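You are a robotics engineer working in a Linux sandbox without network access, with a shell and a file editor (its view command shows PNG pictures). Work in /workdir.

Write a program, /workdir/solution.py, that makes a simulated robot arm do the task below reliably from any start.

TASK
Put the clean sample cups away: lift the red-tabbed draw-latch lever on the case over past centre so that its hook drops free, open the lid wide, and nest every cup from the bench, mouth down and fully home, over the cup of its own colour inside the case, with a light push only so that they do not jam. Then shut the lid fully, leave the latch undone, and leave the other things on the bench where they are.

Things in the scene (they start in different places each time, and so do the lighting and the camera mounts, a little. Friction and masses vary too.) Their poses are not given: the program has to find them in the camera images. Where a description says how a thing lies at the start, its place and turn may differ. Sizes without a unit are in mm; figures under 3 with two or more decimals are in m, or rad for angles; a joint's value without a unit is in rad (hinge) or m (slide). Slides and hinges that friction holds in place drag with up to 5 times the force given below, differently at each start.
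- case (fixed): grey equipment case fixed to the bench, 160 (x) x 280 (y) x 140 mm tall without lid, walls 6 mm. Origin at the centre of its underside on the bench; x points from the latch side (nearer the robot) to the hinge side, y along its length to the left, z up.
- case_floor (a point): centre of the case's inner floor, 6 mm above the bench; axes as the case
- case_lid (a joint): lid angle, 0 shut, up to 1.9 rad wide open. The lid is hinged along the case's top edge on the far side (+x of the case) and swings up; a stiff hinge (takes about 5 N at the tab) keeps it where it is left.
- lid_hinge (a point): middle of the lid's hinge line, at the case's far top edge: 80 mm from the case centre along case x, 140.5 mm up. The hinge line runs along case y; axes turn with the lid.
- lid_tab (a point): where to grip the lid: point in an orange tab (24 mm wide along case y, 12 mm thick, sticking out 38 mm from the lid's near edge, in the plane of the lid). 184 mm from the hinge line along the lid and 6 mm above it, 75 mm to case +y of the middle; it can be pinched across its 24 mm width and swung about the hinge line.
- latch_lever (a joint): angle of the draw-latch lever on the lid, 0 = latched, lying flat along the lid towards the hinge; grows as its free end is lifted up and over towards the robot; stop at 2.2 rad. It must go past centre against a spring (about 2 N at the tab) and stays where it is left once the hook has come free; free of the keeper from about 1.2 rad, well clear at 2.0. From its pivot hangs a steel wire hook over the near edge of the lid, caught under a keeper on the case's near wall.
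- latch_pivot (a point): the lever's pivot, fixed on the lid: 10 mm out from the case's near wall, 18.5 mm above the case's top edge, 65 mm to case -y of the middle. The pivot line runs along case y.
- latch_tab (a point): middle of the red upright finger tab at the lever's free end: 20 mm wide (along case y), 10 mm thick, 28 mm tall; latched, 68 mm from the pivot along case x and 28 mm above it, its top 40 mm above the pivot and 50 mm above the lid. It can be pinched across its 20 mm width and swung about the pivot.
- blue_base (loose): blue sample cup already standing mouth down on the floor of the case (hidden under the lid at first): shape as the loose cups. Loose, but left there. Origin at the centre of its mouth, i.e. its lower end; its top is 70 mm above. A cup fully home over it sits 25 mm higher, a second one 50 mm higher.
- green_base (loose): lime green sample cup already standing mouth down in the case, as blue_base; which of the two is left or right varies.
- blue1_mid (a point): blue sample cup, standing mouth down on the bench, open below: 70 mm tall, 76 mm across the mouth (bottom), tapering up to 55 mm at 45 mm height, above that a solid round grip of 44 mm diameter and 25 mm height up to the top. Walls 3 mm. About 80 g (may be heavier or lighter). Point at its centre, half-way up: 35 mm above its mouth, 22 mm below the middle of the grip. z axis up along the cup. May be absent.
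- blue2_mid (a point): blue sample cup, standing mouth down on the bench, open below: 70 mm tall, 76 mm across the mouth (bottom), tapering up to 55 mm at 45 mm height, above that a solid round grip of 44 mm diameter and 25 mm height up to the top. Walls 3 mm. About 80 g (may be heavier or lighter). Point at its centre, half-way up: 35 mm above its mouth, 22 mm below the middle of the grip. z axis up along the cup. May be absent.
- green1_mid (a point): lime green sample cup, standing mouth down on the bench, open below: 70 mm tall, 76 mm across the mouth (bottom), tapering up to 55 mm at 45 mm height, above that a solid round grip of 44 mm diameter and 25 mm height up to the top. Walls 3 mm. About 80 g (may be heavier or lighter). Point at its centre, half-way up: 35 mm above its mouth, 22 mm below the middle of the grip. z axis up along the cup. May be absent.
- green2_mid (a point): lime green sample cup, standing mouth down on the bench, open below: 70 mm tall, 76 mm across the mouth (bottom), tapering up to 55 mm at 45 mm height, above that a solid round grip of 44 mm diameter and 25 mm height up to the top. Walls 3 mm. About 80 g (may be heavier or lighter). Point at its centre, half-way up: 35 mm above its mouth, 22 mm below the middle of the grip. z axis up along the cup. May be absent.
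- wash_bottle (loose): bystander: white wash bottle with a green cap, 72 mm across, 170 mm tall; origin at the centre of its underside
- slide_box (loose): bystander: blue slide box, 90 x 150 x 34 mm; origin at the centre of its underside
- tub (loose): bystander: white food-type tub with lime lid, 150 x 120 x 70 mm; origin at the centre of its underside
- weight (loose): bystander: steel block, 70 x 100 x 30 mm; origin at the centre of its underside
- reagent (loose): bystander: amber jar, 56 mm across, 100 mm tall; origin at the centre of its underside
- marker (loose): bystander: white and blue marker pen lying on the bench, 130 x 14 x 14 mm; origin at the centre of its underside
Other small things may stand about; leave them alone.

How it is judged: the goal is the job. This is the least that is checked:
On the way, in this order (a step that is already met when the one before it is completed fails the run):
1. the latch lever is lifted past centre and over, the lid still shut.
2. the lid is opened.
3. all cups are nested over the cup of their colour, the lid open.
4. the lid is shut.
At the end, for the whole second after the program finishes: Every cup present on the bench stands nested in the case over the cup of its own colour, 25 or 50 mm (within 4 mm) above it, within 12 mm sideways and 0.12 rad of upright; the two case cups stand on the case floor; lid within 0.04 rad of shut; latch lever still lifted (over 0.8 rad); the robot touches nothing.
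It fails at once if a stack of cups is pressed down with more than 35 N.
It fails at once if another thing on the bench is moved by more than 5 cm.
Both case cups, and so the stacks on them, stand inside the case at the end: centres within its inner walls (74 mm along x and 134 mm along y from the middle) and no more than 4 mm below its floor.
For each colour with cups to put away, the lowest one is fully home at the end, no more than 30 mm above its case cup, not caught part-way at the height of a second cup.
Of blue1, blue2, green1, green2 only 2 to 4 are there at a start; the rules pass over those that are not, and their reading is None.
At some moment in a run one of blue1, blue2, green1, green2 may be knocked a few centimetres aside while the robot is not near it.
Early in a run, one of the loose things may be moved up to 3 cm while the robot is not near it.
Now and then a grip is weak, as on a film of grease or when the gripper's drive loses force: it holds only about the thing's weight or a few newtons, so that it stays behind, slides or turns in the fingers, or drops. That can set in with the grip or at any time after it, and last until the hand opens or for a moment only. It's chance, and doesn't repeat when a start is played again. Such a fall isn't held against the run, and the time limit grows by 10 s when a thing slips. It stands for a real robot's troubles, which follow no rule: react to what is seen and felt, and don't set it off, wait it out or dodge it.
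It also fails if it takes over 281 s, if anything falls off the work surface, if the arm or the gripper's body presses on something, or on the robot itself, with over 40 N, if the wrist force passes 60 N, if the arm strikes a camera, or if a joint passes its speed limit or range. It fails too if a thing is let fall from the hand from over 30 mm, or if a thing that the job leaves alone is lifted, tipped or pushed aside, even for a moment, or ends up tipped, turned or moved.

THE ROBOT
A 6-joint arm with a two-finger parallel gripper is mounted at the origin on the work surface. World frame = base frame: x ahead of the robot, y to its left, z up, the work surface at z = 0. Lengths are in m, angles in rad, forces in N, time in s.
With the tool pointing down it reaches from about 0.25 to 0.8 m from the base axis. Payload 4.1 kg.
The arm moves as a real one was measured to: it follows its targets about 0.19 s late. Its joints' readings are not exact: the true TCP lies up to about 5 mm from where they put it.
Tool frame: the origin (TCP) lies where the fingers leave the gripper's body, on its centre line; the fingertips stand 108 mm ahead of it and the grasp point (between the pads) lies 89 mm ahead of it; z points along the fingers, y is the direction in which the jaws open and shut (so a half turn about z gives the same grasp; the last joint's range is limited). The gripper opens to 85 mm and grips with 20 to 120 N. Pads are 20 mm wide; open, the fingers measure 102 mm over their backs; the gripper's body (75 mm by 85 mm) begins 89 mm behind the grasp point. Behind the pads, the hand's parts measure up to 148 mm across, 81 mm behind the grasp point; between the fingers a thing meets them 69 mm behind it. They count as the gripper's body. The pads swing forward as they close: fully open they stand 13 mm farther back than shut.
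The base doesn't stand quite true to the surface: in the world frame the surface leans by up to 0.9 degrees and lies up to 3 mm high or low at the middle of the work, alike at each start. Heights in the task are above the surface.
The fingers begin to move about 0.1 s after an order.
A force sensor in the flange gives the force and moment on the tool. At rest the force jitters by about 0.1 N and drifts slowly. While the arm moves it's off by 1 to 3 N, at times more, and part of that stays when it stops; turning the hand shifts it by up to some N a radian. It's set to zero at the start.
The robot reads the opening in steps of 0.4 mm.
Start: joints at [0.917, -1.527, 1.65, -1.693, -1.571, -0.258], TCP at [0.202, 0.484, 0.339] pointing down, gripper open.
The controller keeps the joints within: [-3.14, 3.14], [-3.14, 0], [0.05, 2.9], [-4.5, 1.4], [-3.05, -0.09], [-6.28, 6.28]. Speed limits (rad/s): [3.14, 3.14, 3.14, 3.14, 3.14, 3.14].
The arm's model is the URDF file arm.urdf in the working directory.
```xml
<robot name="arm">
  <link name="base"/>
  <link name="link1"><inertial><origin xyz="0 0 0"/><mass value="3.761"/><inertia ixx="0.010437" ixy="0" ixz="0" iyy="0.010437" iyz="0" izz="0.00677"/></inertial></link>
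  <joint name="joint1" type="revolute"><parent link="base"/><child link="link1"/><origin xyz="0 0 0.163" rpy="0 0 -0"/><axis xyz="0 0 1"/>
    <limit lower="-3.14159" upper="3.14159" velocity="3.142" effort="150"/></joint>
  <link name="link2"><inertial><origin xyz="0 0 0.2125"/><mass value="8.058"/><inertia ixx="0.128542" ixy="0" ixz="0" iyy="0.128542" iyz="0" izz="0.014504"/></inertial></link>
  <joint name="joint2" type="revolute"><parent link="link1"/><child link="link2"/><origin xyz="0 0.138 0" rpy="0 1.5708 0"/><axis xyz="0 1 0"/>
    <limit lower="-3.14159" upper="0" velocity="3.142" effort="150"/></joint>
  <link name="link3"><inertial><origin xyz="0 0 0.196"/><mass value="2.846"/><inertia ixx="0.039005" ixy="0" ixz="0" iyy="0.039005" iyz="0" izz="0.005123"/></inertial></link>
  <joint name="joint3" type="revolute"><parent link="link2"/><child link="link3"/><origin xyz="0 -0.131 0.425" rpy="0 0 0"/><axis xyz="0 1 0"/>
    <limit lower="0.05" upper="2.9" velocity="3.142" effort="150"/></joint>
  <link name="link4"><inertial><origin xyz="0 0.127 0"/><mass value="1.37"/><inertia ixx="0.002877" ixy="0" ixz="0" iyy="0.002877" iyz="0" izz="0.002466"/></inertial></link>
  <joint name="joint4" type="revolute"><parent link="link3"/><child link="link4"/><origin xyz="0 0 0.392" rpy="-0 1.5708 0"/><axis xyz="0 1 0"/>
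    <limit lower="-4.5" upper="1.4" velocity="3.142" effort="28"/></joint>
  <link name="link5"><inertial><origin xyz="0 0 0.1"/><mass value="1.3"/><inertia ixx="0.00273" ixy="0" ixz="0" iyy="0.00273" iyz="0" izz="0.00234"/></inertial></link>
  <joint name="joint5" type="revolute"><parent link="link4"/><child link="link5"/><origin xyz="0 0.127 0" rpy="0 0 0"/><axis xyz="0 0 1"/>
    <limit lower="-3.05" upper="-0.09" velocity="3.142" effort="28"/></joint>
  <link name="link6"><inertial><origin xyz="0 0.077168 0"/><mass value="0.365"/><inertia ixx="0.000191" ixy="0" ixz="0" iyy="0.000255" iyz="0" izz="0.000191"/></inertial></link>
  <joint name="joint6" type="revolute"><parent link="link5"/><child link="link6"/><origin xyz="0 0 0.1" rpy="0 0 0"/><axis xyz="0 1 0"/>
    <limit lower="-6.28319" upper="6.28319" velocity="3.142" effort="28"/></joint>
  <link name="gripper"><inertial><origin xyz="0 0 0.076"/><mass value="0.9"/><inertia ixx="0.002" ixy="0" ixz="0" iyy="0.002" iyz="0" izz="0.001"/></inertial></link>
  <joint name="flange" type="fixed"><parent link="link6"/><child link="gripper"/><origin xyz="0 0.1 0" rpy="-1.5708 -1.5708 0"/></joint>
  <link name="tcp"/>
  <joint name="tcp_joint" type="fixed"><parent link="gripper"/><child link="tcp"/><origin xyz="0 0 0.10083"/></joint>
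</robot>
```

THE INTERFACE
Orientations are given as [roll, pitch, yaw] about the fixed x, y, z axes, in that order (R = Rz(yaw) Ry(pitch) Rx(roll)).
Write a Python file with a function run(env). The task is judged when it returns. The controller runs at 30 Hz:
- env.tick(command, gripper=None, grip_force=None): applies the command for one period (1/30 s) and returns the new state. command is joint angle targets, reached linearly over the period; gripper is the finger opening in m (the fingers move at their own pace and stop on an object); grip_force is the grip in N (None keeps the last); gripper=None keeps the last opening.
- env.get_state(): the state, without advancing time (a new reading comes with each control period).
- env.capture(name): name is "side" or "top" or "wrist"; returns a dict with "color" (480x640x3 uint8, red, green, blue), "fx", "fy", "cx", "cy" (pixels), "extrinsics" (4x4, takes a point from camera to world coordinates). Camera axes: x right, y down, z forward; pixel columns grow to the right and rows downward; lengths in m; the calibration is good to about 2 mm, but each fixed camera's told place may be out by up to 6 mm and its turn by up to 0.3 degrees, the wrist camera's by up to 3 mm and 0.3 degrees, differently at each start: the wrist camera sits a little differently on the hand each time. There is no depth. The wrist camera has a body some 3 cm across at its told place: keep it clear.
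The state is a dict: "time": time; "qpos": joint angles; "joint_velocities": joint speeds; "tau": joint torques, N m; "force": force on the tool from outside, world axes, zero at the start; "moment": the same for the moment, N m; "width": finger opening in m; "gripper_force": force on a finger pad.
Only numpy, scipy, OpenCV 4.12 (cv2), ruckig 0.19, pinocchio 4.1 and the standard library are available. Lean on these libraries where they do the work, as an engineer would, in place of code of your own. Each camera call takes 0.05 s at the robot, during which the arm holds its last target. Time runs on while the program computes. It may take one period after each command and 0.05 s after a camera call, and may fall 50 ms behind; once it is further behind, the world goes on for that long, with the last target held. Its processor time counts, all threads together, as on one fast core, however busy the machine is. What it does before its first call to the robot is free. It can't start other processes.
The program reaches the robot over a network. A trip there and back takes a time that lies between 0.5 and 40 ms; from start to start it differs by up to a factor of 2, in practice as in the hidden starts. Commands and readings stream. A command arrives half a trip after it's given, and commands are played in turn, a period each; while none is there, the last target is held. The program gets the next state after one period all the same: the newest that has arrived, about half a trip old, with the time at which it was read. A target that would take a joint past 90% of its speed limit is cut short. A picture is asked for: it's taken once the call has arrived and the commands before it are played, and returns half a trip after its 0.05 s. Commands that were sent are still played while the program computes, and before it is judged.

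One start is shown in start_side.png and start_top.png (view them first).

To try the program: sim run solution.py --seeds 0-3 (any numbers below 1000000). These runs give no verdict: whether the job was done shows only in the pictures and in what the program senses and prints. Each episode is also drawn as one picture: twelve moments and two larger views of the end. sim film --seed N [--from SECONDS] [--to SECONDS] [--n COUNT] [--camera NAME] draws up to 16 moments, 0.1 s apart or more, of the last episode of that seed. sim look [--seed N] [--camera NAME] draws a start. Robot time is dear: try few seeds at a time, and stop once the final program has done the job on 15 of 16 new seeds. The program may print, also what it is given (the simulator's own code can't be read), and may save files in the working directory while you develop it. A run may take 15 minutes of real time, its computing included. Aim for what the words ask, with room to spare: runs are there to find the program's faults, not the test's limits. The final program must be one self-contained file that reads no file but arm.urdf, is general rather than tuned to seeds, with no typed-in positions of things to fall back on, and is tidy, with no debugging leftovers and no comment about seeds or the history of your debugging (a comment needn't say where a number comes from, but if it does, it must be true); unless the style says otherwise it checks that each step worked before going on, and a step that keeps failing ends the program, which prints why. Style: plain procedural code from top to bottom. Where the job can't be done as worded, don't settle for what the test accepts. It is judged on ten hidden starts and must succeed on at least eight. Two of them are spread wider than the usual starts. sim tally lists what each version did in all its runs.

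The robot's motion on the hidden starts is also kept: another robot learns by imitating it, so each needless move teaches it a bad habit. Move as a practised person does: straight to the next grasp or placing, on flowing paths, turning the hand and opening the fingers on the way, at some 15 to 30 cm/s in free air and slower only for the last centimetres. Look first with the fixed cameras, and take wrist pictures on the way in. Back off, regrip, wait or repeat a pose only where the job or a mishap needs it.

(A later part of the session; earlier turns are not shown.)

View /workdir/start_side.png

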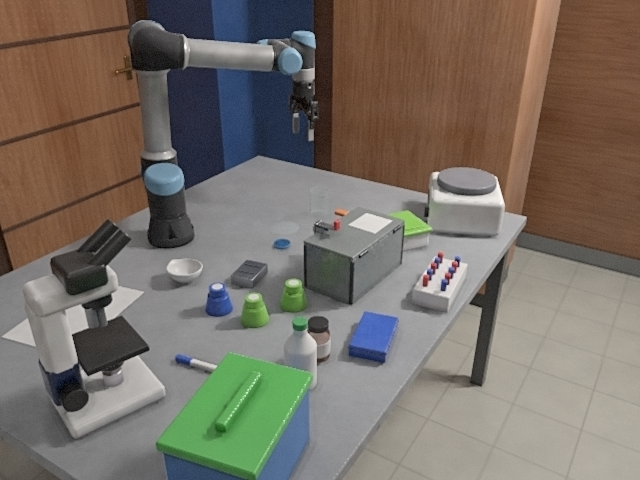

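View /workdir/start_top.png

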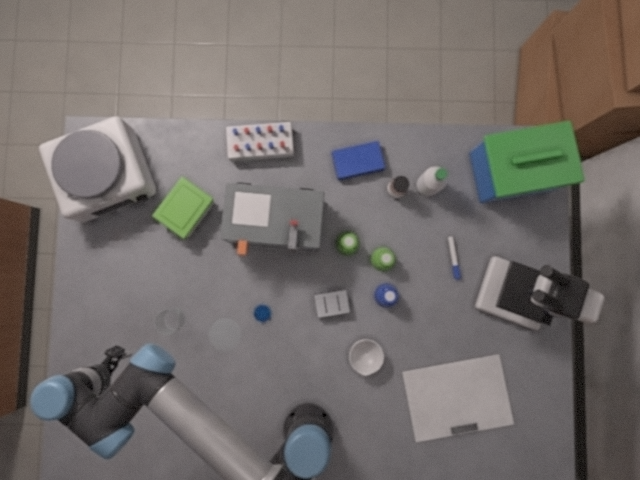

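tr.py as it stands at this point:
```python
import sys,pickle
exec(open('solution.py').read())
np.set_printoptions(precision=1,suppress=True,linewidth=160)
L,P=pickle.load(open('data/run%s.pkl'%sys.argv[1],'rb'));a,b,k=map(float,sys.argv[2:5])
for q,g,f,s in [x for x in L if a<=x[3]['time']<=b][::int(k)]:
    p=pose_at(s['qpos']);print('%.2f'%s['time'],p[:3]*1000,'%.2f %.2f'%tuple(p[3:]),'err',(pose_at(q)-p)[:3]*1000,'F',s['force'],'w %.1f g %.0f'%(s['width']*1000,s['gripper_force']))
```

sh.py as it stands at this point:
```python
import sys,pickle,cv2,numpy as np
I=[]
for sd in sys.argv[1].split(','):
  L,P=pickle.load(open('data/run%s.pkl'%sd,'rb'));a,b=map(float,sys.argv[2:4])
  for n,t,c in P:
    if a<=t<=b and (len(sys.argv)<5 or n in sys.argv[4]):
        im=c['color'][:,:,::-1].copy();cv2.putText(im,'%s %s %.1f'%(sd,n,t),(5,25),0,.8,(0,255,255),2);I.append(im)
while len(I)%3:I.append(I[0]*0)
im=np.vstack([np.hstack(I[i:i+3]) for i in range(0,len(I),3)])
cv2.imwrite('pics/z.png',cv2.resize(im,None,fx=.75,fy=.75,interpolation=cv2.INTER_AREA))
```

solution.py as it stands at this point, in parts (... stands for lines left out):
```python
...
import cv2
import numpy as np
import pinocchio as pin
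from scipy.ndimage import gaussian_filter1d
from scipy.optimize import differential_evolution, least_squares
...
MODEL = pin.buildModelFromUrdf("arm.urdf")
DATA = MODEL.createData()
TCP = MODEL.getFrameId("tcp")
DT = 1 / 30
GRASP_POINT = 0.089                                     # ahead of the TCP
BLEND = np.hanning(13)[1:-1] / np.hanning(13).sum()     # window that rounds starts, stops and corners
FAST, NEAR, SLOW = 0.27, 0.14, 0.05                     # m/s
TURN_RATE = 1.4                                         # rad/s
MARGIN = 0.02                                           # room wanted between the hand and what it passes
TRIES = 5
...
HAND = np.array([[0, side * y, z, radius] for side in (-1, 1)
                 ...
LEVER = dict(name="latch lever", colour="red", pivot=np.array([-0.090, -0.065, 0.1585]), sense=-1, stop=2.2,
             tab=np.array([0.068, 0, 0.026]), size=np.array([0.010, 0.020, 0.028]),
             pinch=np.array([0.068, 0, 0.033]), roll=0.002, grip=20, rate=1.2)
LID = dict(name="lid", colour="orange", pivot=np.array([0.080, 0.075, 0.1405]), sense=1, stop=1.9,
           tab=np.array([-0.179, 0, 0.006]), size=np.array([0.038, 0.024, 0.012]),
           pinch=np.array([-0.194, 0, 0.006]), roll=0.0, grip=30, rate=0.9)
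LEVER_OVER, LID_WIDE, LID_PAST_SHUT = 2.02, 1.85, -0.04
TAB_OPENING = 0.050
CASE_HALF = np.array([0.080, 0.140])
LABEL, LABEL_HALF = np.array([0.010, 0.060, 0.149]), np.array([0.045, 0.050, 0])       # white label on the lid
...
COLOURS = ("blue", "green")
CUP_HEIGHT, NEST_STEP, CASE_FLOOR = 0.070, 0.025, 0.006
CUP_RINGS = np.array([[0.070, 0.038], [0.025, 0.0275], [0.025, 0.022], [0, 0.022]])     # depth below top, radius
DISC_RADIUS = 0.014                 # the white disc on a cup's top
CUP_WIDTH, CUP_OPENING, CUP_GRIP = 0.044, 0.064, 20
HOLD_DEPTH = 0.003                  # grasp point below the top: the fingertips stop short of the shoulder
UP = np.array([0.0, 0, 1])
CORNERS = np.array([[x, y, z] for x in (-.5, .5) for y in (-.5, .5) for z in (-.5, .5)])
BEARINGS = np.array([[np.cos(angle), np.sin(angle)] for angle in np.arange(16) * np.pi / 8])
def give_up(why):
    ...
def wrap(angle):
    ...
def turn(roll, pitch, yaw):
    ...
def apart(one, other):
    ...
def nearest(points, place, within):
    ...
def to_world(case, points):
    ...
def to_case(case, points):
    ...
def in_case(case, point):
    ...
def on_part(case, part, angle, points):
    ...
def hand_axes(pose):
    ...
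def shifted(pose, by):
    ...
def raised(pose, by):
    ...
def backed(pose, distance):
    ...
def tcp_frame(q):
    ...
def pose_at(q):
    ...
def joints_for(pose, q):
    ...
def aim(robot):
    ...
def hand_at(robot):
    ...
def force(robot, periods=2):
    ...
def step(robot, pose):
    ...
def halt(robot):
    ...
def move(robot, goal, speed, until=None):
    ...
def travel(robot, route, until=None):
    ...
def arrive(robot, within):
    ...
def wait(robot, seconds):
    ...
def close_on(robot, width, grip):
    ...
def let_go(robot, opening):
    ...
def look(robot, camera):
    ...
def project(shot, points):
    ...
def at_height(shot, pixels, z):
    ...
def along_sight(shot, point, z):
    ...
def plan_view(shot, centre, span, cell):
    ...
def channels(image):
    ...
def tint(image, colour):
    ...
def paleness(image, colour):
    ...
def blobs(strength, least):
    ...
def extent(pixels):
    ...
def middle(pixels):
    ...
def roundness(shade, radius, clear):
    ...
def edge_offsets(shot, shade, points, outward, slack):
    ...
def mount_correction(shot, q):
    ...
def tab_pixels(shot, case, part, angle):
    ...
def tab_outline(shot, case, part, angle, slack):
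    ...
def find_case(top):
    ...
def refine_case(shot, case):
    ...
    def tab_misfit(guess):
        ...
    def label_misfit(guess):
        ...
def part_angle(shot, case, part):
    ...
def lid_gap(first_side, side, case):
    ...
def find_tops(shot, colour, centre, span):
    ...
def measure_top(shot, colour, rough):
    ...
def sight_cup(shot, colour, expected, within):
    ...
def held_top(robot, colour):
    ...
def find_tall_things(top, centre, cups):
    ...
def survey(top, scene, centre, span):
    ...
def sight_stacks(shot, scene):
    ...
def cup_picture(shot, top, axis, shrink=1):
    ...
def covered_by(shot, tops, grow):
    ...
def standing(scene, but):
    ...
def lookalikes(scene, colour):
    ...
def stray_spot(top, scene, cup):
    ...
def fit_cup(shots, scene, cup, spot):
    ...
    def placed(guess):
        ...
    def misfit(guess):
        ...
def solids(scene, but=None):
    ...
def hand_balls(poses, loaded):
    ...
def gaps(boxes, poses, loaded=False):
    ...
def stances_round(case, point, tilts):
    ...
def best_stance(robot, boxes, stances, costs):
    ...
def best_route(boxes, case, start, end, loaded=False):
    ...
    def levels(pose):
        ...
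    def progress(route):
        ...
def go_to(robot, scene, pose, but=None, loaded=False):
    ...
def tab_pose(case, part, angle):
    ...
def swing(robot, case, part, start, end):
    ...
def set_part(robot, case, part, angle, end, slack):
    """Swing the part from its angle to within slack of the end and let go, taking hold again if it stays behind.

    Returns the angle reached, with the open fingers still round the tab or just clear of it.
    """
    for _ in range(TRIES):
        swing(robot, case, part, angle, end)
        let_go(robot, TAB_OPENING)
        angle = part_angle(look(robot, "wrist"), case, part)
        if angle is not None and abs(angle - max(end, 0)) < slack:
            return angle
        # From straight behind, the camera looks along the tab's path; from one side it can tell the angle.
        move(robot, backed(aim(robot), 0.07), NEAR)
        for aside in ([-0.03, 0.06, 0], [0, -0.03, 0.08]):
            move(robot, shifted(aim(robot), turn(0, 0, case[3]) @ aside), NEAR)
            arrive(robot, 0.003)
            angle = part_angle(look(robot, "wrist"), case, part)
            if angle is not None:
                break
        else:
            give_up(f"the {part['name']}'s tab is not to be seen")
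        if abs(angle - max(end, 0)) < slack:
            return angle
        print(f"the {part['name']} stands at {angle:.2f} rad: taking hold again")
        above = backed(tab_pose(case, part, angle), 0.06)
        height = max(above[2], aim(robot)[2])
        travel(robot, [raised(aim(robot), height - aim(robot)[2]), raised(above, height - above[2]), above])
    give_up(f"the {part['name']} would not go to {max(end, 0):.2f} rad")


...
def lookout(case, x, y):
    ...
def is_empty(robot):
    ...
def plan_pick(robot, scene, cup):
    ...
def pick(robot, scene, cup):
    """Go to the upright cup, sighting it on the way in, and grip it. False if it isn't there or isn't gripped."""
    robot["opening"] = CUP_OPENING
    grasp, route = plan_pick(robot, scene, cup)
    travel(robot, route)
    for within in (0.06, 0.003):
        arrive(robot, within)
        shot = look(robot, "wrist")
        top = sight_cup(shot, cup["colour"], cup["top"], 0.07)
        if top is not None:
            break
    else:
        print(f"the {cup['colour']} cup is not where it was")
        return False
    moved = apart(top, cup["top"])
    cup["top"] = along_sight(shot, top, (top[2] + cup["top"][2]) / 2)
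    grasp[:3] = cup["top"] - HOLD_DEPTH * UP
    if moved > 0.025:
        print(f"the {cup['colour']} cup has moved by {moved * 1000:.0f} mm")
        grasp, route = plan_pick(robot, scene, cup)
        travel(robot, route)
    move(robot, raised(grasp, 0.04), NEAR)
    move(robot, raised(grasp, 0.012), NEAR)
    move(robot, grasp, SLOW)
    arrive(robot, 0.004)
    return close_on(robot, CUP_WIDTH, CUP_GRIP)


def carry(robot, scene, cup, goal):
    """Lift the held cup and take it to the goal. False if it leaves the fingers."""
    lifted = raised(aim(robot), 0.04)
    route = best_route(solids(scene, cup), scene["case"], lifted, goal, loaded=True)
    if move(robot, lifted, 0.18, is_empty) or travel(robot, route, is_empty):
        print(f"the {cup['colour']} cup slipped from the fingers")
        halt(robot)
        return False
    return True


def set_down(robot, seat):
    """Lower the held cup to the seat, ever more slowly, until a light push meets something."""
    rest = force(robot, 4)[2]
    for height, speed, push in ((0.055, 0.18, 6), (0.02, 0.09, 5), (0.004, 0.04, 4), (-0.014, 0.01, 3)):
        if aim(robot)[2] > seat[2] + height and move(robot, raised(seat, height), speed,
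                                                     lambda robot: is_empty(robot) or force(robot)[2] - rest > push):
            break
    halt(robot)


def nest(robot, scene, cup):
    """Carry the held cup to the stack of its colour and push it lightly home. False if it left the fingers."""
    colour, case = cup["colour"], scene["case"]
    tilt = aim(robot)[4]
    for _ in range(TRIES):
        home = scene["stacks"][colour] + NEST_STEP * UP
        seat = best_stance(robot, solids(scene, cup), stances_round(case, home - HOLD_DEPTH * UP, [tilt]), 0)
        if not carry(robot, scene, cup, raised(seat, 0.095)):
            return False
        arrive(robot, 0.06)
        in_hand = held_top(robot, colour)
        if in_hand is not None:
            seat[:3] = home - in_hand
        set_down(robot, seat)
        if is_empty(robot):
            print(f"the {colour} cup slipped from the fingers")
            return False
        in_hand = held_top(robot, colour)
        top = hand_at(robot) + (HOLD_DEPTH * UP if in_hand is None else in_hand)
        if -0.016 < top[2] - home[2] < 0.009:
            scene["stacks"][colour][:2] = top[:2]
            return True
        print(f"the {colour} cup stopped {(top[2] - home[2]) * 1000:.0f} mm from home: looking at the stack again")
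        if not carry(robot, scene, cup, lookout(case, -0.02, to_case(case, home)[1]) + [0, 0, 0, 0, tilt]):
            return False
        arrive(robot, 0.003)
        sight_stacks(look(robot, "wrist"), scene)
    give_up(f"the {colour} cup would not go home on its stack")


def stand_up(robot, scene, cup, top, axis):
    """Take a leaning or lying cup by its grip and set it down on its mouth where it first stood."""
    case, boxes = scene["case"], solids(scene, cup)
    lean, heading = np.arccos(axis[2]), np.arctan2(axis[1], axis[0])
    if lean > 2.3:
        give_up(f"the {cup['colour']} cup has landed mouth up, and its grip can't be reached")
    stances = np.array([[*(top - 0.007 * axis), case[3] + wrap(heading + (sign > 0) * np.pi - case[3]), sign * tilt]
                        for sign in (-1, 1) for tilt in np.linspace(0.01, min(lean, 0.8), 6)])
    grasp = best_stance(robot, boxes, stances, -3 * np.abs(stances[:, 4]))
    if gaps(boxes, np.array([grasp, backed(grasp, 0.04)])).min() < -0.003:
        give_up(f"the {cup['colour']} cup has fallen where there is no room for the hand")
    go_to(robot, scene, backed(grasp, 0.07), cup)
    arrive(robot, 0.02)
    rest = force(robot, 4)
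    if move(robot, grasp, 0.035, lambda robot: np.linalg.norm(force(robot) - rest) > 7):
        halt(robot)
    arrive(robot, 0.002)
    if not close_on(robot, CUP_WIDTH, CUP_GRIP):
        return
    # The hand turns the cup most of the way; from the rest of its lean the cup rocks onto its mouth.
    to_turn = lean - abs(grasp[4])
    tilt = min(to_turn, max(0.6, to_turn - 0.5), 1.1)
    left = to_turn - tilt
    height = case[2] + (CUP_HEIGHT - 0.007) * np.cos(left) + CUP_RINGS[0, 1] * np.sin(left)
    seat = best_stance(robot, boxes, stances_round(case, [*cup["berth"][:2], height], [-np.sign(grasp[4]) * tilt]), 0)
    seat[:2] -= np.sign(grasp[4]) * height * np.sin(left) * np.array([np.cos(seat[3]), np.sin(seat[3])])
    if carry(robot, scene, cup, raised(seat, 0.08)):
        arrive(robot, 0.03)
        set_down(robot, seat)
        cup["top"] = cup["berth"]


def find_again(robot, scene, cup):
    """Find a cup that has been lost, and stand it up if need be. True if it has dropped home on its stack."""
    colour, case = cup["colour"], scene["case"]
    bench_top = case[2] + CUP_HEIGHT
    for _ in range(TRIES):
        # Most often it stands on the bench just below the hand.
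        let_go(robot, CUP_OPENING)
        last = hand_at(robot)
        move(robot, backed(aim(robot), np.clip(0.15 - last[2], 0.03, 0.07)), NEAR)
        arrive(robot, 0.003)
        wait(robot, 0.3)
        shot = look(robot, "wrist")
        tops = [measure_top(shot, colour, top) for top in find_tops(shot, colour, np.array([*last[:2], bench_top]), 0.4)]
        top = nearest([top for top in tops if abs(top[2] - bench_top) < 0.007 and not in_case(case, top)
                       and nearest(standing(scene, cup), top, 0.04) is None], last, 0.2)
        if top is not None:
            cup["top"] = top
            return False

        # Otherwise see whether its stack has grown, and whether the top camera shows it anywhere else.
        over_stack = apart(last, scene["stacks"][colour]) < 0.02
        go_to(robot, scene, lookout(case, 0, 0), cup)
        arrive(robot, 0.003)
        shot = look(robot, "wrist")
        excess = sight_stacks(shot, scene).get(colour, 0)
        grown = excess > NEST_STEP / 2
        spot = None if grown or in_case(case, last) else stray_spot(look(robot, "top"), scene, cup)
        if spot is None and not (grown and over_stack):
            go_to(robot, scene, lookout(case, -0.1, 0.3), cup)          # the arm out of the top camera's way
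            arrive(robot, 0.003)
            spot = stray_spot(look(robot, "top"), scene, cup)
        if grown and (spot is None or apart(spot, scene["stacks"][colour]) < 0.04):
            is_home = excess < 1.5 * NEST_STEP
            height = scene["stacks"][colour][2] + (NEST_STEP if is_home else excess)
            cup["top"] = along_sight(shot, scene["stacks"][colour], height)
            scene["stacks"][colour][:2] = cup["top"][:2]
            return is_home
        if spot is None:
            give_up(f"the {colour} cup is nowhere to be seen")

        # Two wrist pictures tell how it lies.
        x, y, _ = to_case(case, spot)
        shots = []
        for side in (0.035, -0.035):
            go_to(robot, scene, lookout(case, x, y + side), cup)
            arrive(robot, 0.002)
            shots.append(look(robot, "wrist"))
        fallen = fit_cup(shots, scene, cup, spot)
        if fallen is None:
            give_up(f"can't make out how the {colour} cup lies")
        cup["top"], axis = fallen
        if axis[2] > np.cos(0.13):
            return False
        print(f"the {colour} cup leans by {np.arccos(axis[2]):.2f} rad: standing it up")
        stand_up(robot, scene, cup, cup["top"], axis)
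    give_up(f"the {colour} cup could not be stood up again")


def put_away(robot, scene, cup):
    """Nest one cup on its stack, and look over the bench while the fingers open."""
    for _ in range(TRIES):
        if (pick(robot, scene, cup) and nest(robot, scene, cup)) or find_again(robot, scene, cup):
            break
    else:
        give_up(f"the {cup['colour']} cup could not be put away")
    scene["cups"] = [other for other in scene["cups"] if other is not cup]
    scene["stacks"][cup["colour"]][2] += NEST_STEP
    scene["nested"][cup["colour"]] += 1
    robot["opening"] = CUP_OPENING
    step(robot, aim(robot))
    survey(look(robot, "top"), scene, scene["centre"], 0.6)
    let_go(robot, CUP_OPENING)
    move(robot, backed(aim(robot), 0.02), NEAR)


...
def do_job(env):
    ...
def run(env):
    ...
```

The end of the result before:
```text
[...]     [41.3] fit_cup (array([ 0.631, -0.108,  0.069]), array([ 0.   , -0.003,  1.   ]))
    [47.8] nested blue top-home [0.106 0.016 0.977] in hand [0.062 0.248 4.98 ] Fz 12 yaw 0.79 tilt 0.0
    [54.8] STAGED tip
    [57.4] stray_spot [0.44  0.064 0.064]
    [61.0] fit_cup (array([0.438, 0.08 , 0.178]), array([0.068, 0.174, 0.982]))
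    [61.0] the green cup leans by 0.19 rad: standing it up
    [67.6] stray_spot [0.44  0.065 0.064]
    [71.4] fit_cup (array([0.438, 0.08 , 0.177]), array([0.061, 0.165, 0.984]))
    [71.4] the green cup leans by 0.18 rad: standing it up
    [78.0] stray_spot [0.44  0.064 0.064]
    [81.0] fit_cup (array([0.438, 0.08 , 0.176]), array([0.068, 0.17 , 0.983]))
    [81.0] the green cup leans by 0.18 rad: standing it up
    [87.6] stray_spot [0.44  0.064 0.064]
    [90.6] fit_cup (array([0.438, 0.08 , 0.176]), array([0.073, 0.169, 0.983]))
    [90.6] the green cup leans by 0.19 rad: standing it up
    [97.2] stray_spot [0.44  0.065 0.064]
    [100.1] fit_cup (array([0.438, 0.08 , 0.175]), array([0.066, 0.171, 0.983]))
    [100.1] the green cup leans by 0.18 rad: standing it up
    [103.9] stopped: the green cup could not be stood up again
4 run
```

```bash
cd /workdir; python3 tr.py 8 62 65.6 5;  python3 sh.py 8 56 66.5 wrist
```

View /workdir/pics/z.png

```text
62.02 [425.3  71.5 255.8] 0.70 -0.12 err [ 9.2 10.7 -8.5] F [-1.7  0.9  0.6] w 64.0 g 0
62.18 [433.2  80.5 248.4] 0.93 -0.15 err [ 7.8  9.1 -7.2] F [0.5 1.3 0.3] w 64.0 g 0
62.35 [439.4  87.7 242.5] 1.11 -0.18 err [ 3.   3.2 -4.2] F [-0.4  1.6 -0.1] w 64.0 g 0
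62.52 [441.7  90.2 238.6] 1.18 -0.19 err [ 0.3 -0.2 -5.5] F [0.7 0.8 1. ] w 64.0 g 0
62.68 [441.9  90.  233.7] 1.19 -0.19 err [-0.3 -1.  -6.4] F [1.  0.6 1. ] w 64.0 g 0
62.85 [441.7  89.1 228.2] 1.20 -0.19 err [-0.5 -1.1 -6.6] F [0.8 0.4 0.3] w 64.0 g 0
63.02 [441.3  88.1 222.5] 1.20 -0.19 err [-0.5 -1.2 -6.6] F [-0.   1.   1.4] w 64.0 g 0
63.18 [440.9  87.1 216.7] 1.20 -0.19 err [-0.5 -1.2 -6.6] F [0.6 0.6 1.4] w 64.0 g 0
63.35 [440.5  86.1 211. ] 1.20 -0.19 err [-0.5 -1.2 -6.6] F [1.  0.7 0.8] w 64.0 g 0
63.52 [440.1  85.1 205.3] 1.20 -0.19 err [-0.5 -1.2 -6.6] F [1.  0.9 0.6] w 64.0 g 0
63.68 [439.7  84.1 199.5] 1.20 -0.19 err [-0.5 -1.2 -6.6] F [0.7 0.3 0.8] w 64.0 g 0
63.85 [439.3  83.1 193.8] 1.20 -0.19 err [-0.5 -1.2 -6.6] F [0.6 0.1 0.8] w 64.0 g 0
64.02 [438.9  82.1 188.1] 1.20 -0.19 err [-0.5 -1.2 -6.6] F [0.9 0.9 1.3] w 64.0 g 0
64.18 [438.5  81.  182.3] 1.20 -0.19 err [-0.5 -1.2 -6.6] F [0.4 0.3 1. ] w 64.0 g 0
64.35 [438.1  80.  176.7] 1.20 -0.19 err [-0.4 -0.9 -5. ] F [0.8 0.5 0.6] w 64.0 g 0
64.52 [437.8  79.3 172.8] 1.20 -0.19 err [-0.1 -0.3 -1.6] F [1.  0.9 1. ] w 64.0 g 0
64.68 [437.7  79.1 171.5] 1.20 -0.19 err [-0.  -0.1 -0.3] F [0.8 0.5 0.8] w 56.7 g 0
64.85 [437.8  79.1 171.3] 1.20 -0.19 err [-0.1 -0.1 -0.1] F [1.5 1.8 2. ] w 49.8 g 20
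65.02 [437.7  79.1 171.2] 1.20 -0.19 err [ 0. -0.  0.] F [0.6 0.4 1.2] w 56.7 g 0
65.18 [437.7  79.2 171.6] 1.20 -0.19 err [0.5 1.  5.8] F [0.3 0.4 0.6] w 64.0 g 0
65.35 [438.1  80.3 178. ] 1.20 -0.19 err [ 1.2  2.9 16.5] F [ 0.8  0.8 -1.3] w 64.0 g 0
65.52 [439.3  82.6 191.4] 1.20 -0.19 err [0.5 1.6 9.2] F [ 0.8  0.2 -0.1] w 64.0 g 0
```

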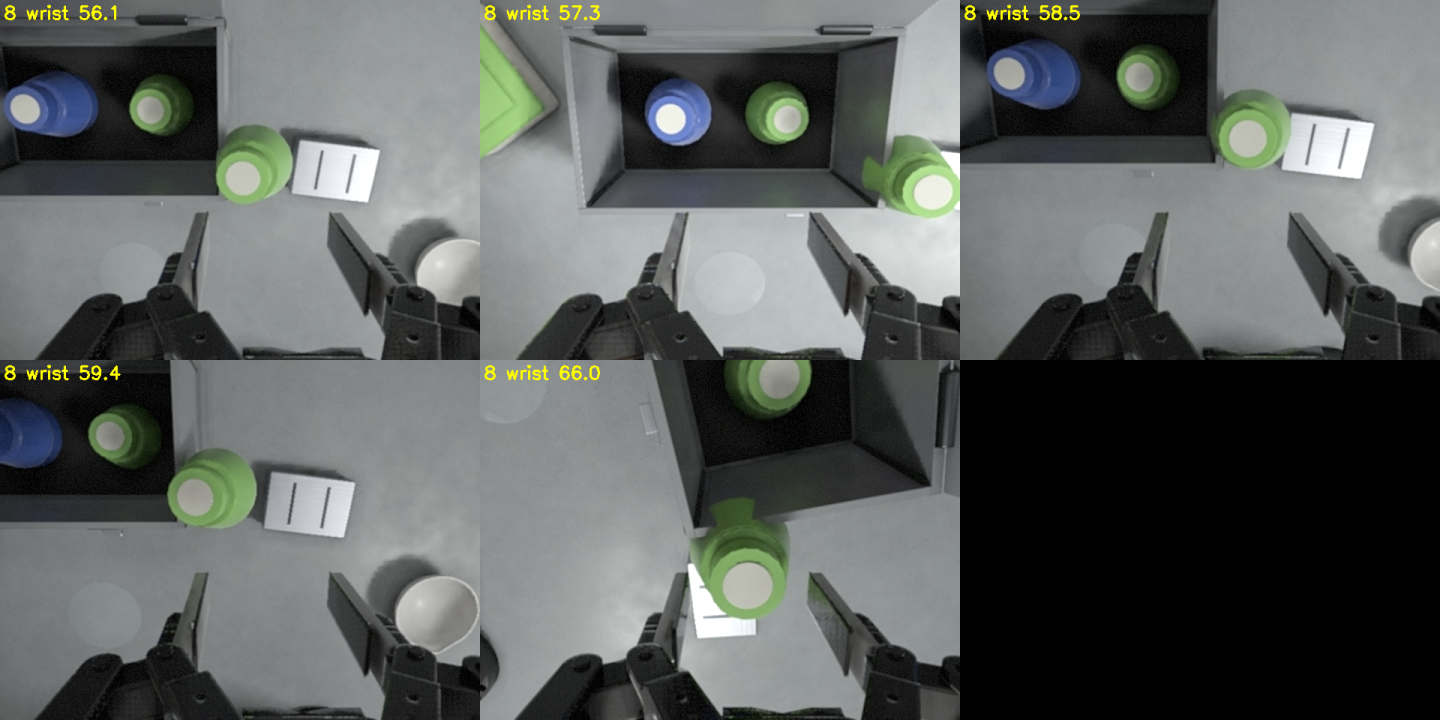

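```bash
cd /workdir; python3 - <<'E'
s=open('solution.py').read()
def rep(a,b):
    global s
    assert s.count(a)>=1,a
    s=s.replace(a,b)
rep('''    if not close_on(robot, CUP_WIDTH, CUP_GRIP):
        return
''','''    close_on(robot, CUP_WIDTH, CUP_GRIP)
''')
rep("lifted = raised(aim(robot), 0.04)","lifted = raised(aim(robot), 0.05)")
rep('''        set_down(robot, seat)
        cup["top"] = cup["berth"]
''','''        set_down(robot, seat)
        cup["top"] = cup["berth"]
    let_go(robot, CUP_OPENING + 0.01)
    move(robot, backed(aim(robot), 0.07), NEAR)
''')
a=s.index('    for _ in range(TRIES):\n        # Most often');b=s.index('def put_away')
body=s[a:b].split('\n')[1:]
body=[l[4:] if l.startswith('        ') else l for l in body if 'could not be stood up' not in l]
s=s[:a]+'\n'+'\n'.join(body)+s[b:]
rep('''    if axis[2] > np.cos(0.13):
        return False
    print(f"the {colour} cup leans by {np.arccos(axis[2]):.2f} rad: standing it up")
    stand_up(robot, scene, cup, cup["top"], axis)
''','''    if axis[2] < np.cos(0.13):
        print(f"the {colour} cup leans by {np.arccos(axis[2]):.2f} rad: standing it up")
        stand_up(robot, scene, cup, axis)
    return False
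''')
rep("def stand_up(robot, scene, cup, top, axis):","def stand_up(robot, scene, cup, axis):")
rep("stances = np.array([[*(top - 0.007 * axis), case[3] + wrap(heading + (sign > 0) * np.pi - case[3]), sign * tilt]","""point = cup["top"] - 0.007 * axis
    stances = np.array([[*point, case[3] + wrap(heading + (sign > 0) * np.pi - case[3]), sign * tilt]""")
open('solution.py','w').write(s)
E
cat > t11.py <<'E'
exec(open('solution.py').read())
np.set_printoptions(precision=2,suppress=True,linewidth=160)
q0=np.array([0.917, -1.527, 1.65, -1.693, -1.571, -0.258])
for x in (.40,.44,.55,.66,.70,.74):
  for y in (-.08,.05,.2,.34):
    o=[]
    for yaw in (-.35,.35):
        c=np.array([x,y,0,yaw]);q=q0;Q=[];bad=None
        W=[pose_at(q0),backed(tab_pose(c,LEVER,0),.1)]+[tab_pose(c,LEVER,a) for a in np.linspace(0,2.02,6)]+[backed(tab_pose(c,LEVER,2.02),.055),backed(tab_pose(c,LID,0),.085)]+[tab_pose(c,LID,a) for a in np.linspace(0,1.85,7)]+[backed(tab_pose(c,LID,1.85),.05),lookout(c,.01,-.03)]+[np.array([*to_world(c,[0,yy,z]),yaw+.5,0]) for yy in(-.06,.06) for z in (.28,.1,.28)]
        for k,(a,b) in enumerate(zip(W,W[1:])):
            for p in np.linspace(a,b,8):
                q=joints_for(p,q) if q is not None else None
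                if q is None: bad=bad or k
                else: Q.append([q[2],np.hypot(*(p[:3]-.29*hand_axes(p)[:,2])[:2])])
        Q=np.array(Q);o.append('%s elbow %.2f-%.2f wr %.2f'%('ok  ' if bad is None else 'BAD%d'%bad,Q[:,0].min(),Q[:,0].max(),Q[:,1].min()))
    print(x,y,*o,sep=' | ')
E
python3 t11.py
```

```text
0.4 | -0.08 | ok   elbow 1.35-2.42 wr 0.17 | ok   elbow 1.35-2.45 wr 0.22
0.4 | 0.05 | ok   elbow 1.41-2.39 wr 0.17 | ok   elbow 1.33-2.47 wr 0.21
0.4 | 0.2 | ok   elbow 1.35-2.32 wr 0.27 | ok   elbow 1.28-2.41 wr 0.19
0.4 | 0.34 | ok   elbow 1.22-2.13 wr 0.39 | ok   elbow 1.21-2.41 wr 0.23
0.44 | -0.08 | ok   elbow 1.29-2.40 wr 0.19 | ok   elbow 1.27-2.44 wr 0.24
0.44 | 0.05 | ok   elbow 1.37-2.40 wr 0.20 | ok   elbow 1.26-2.46 wr 0.23
0.44 | 0.2 | ok   elbow 1.30-2.32 wr 0.28 | ok   elbow 1.21-2.41 wr 0.21
0.44 | 0.34 | ok   elbow 1.16-2.12 wr 0.41 | ok   elbow 1.14-2.41 wr 0.25
0.55 | -0.08 | ok   elbow 1.12-2.41 wr 0.24 | ok   elbow 1.04-2.38 wr 0.30
0.55 | 0.05 | ok   elbow 1.19-2.39 wr 0.26 | ok   elbow 1.05-2.41 wr 0.28
0.55 | 0.2 | ok   elbow 1.17-2.28 wr 0.34 | ok   elbow 1.02-2.37 wr 0.27
0.55 | 0.34 | ok   elbow 1.00-2.07 wr 0.45 | ok   elbow 0.97-2.37 wr 0.29
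0.66 | -0.08 | ok   elbow 0.95-2.35 wr 0.31 | ok   elbow 0.78-2.28 wr 0.36
0.66 | 0.05 | ok   elbow 1.02-2.32 wr 0.33 | ok   elbow 0.82-2.32 wr 0.34
0.66 | 0.2 | ok   elbow 0.89-2.19 wr 0.40 | ok   elbow 0.82-2.28 wr 0.34
0.66 | 0.34 | ok   elbow 0.52-1.98 wr 0.50 | ok   elbow 0.76-2.29 wr 0.35
0.7 | -0.08 | ok   elbow 0.89-2.31 wr 0.33 | ok   elbow 0.68-2.24 wr 0.38
0.7 | 0.05 | ok   elbow 0.89-2.28 wr 0.35 | ok   elbow 0.73-2.27 wr 0.36
0.7 | 0.2 | ok   elbow 0.69-2.15 wr 0.42 | ok   elbow 0.74-2.26 wr 0.37
0.7 | 0.34 | BAD21 elbow 0.29-1.93 wr 0.51 | ok   elbow 0.53-2.26 wr 0.38
0.74 | -0.08 | ok   elbow 0.71-2.28 wr 0.36 | ok   elbow 0.56-2.19 wr 0.41
0.74 | 0.05 | ok   elbow 0.67-2.24 wr 0.38 | ok   elbow 0.64-2.24 wr 0.39
0.74 | 0.2 | ok   elbow 0.38-2.10 wr 0.44 | ok   elbow 0.63-2.23 wr 0.39
0.74 | 0.34 | BAD21 elbow 0.31-1.86 wr 0.53 | BAD21 elbow 0.15-2.19 wr 0.41
```

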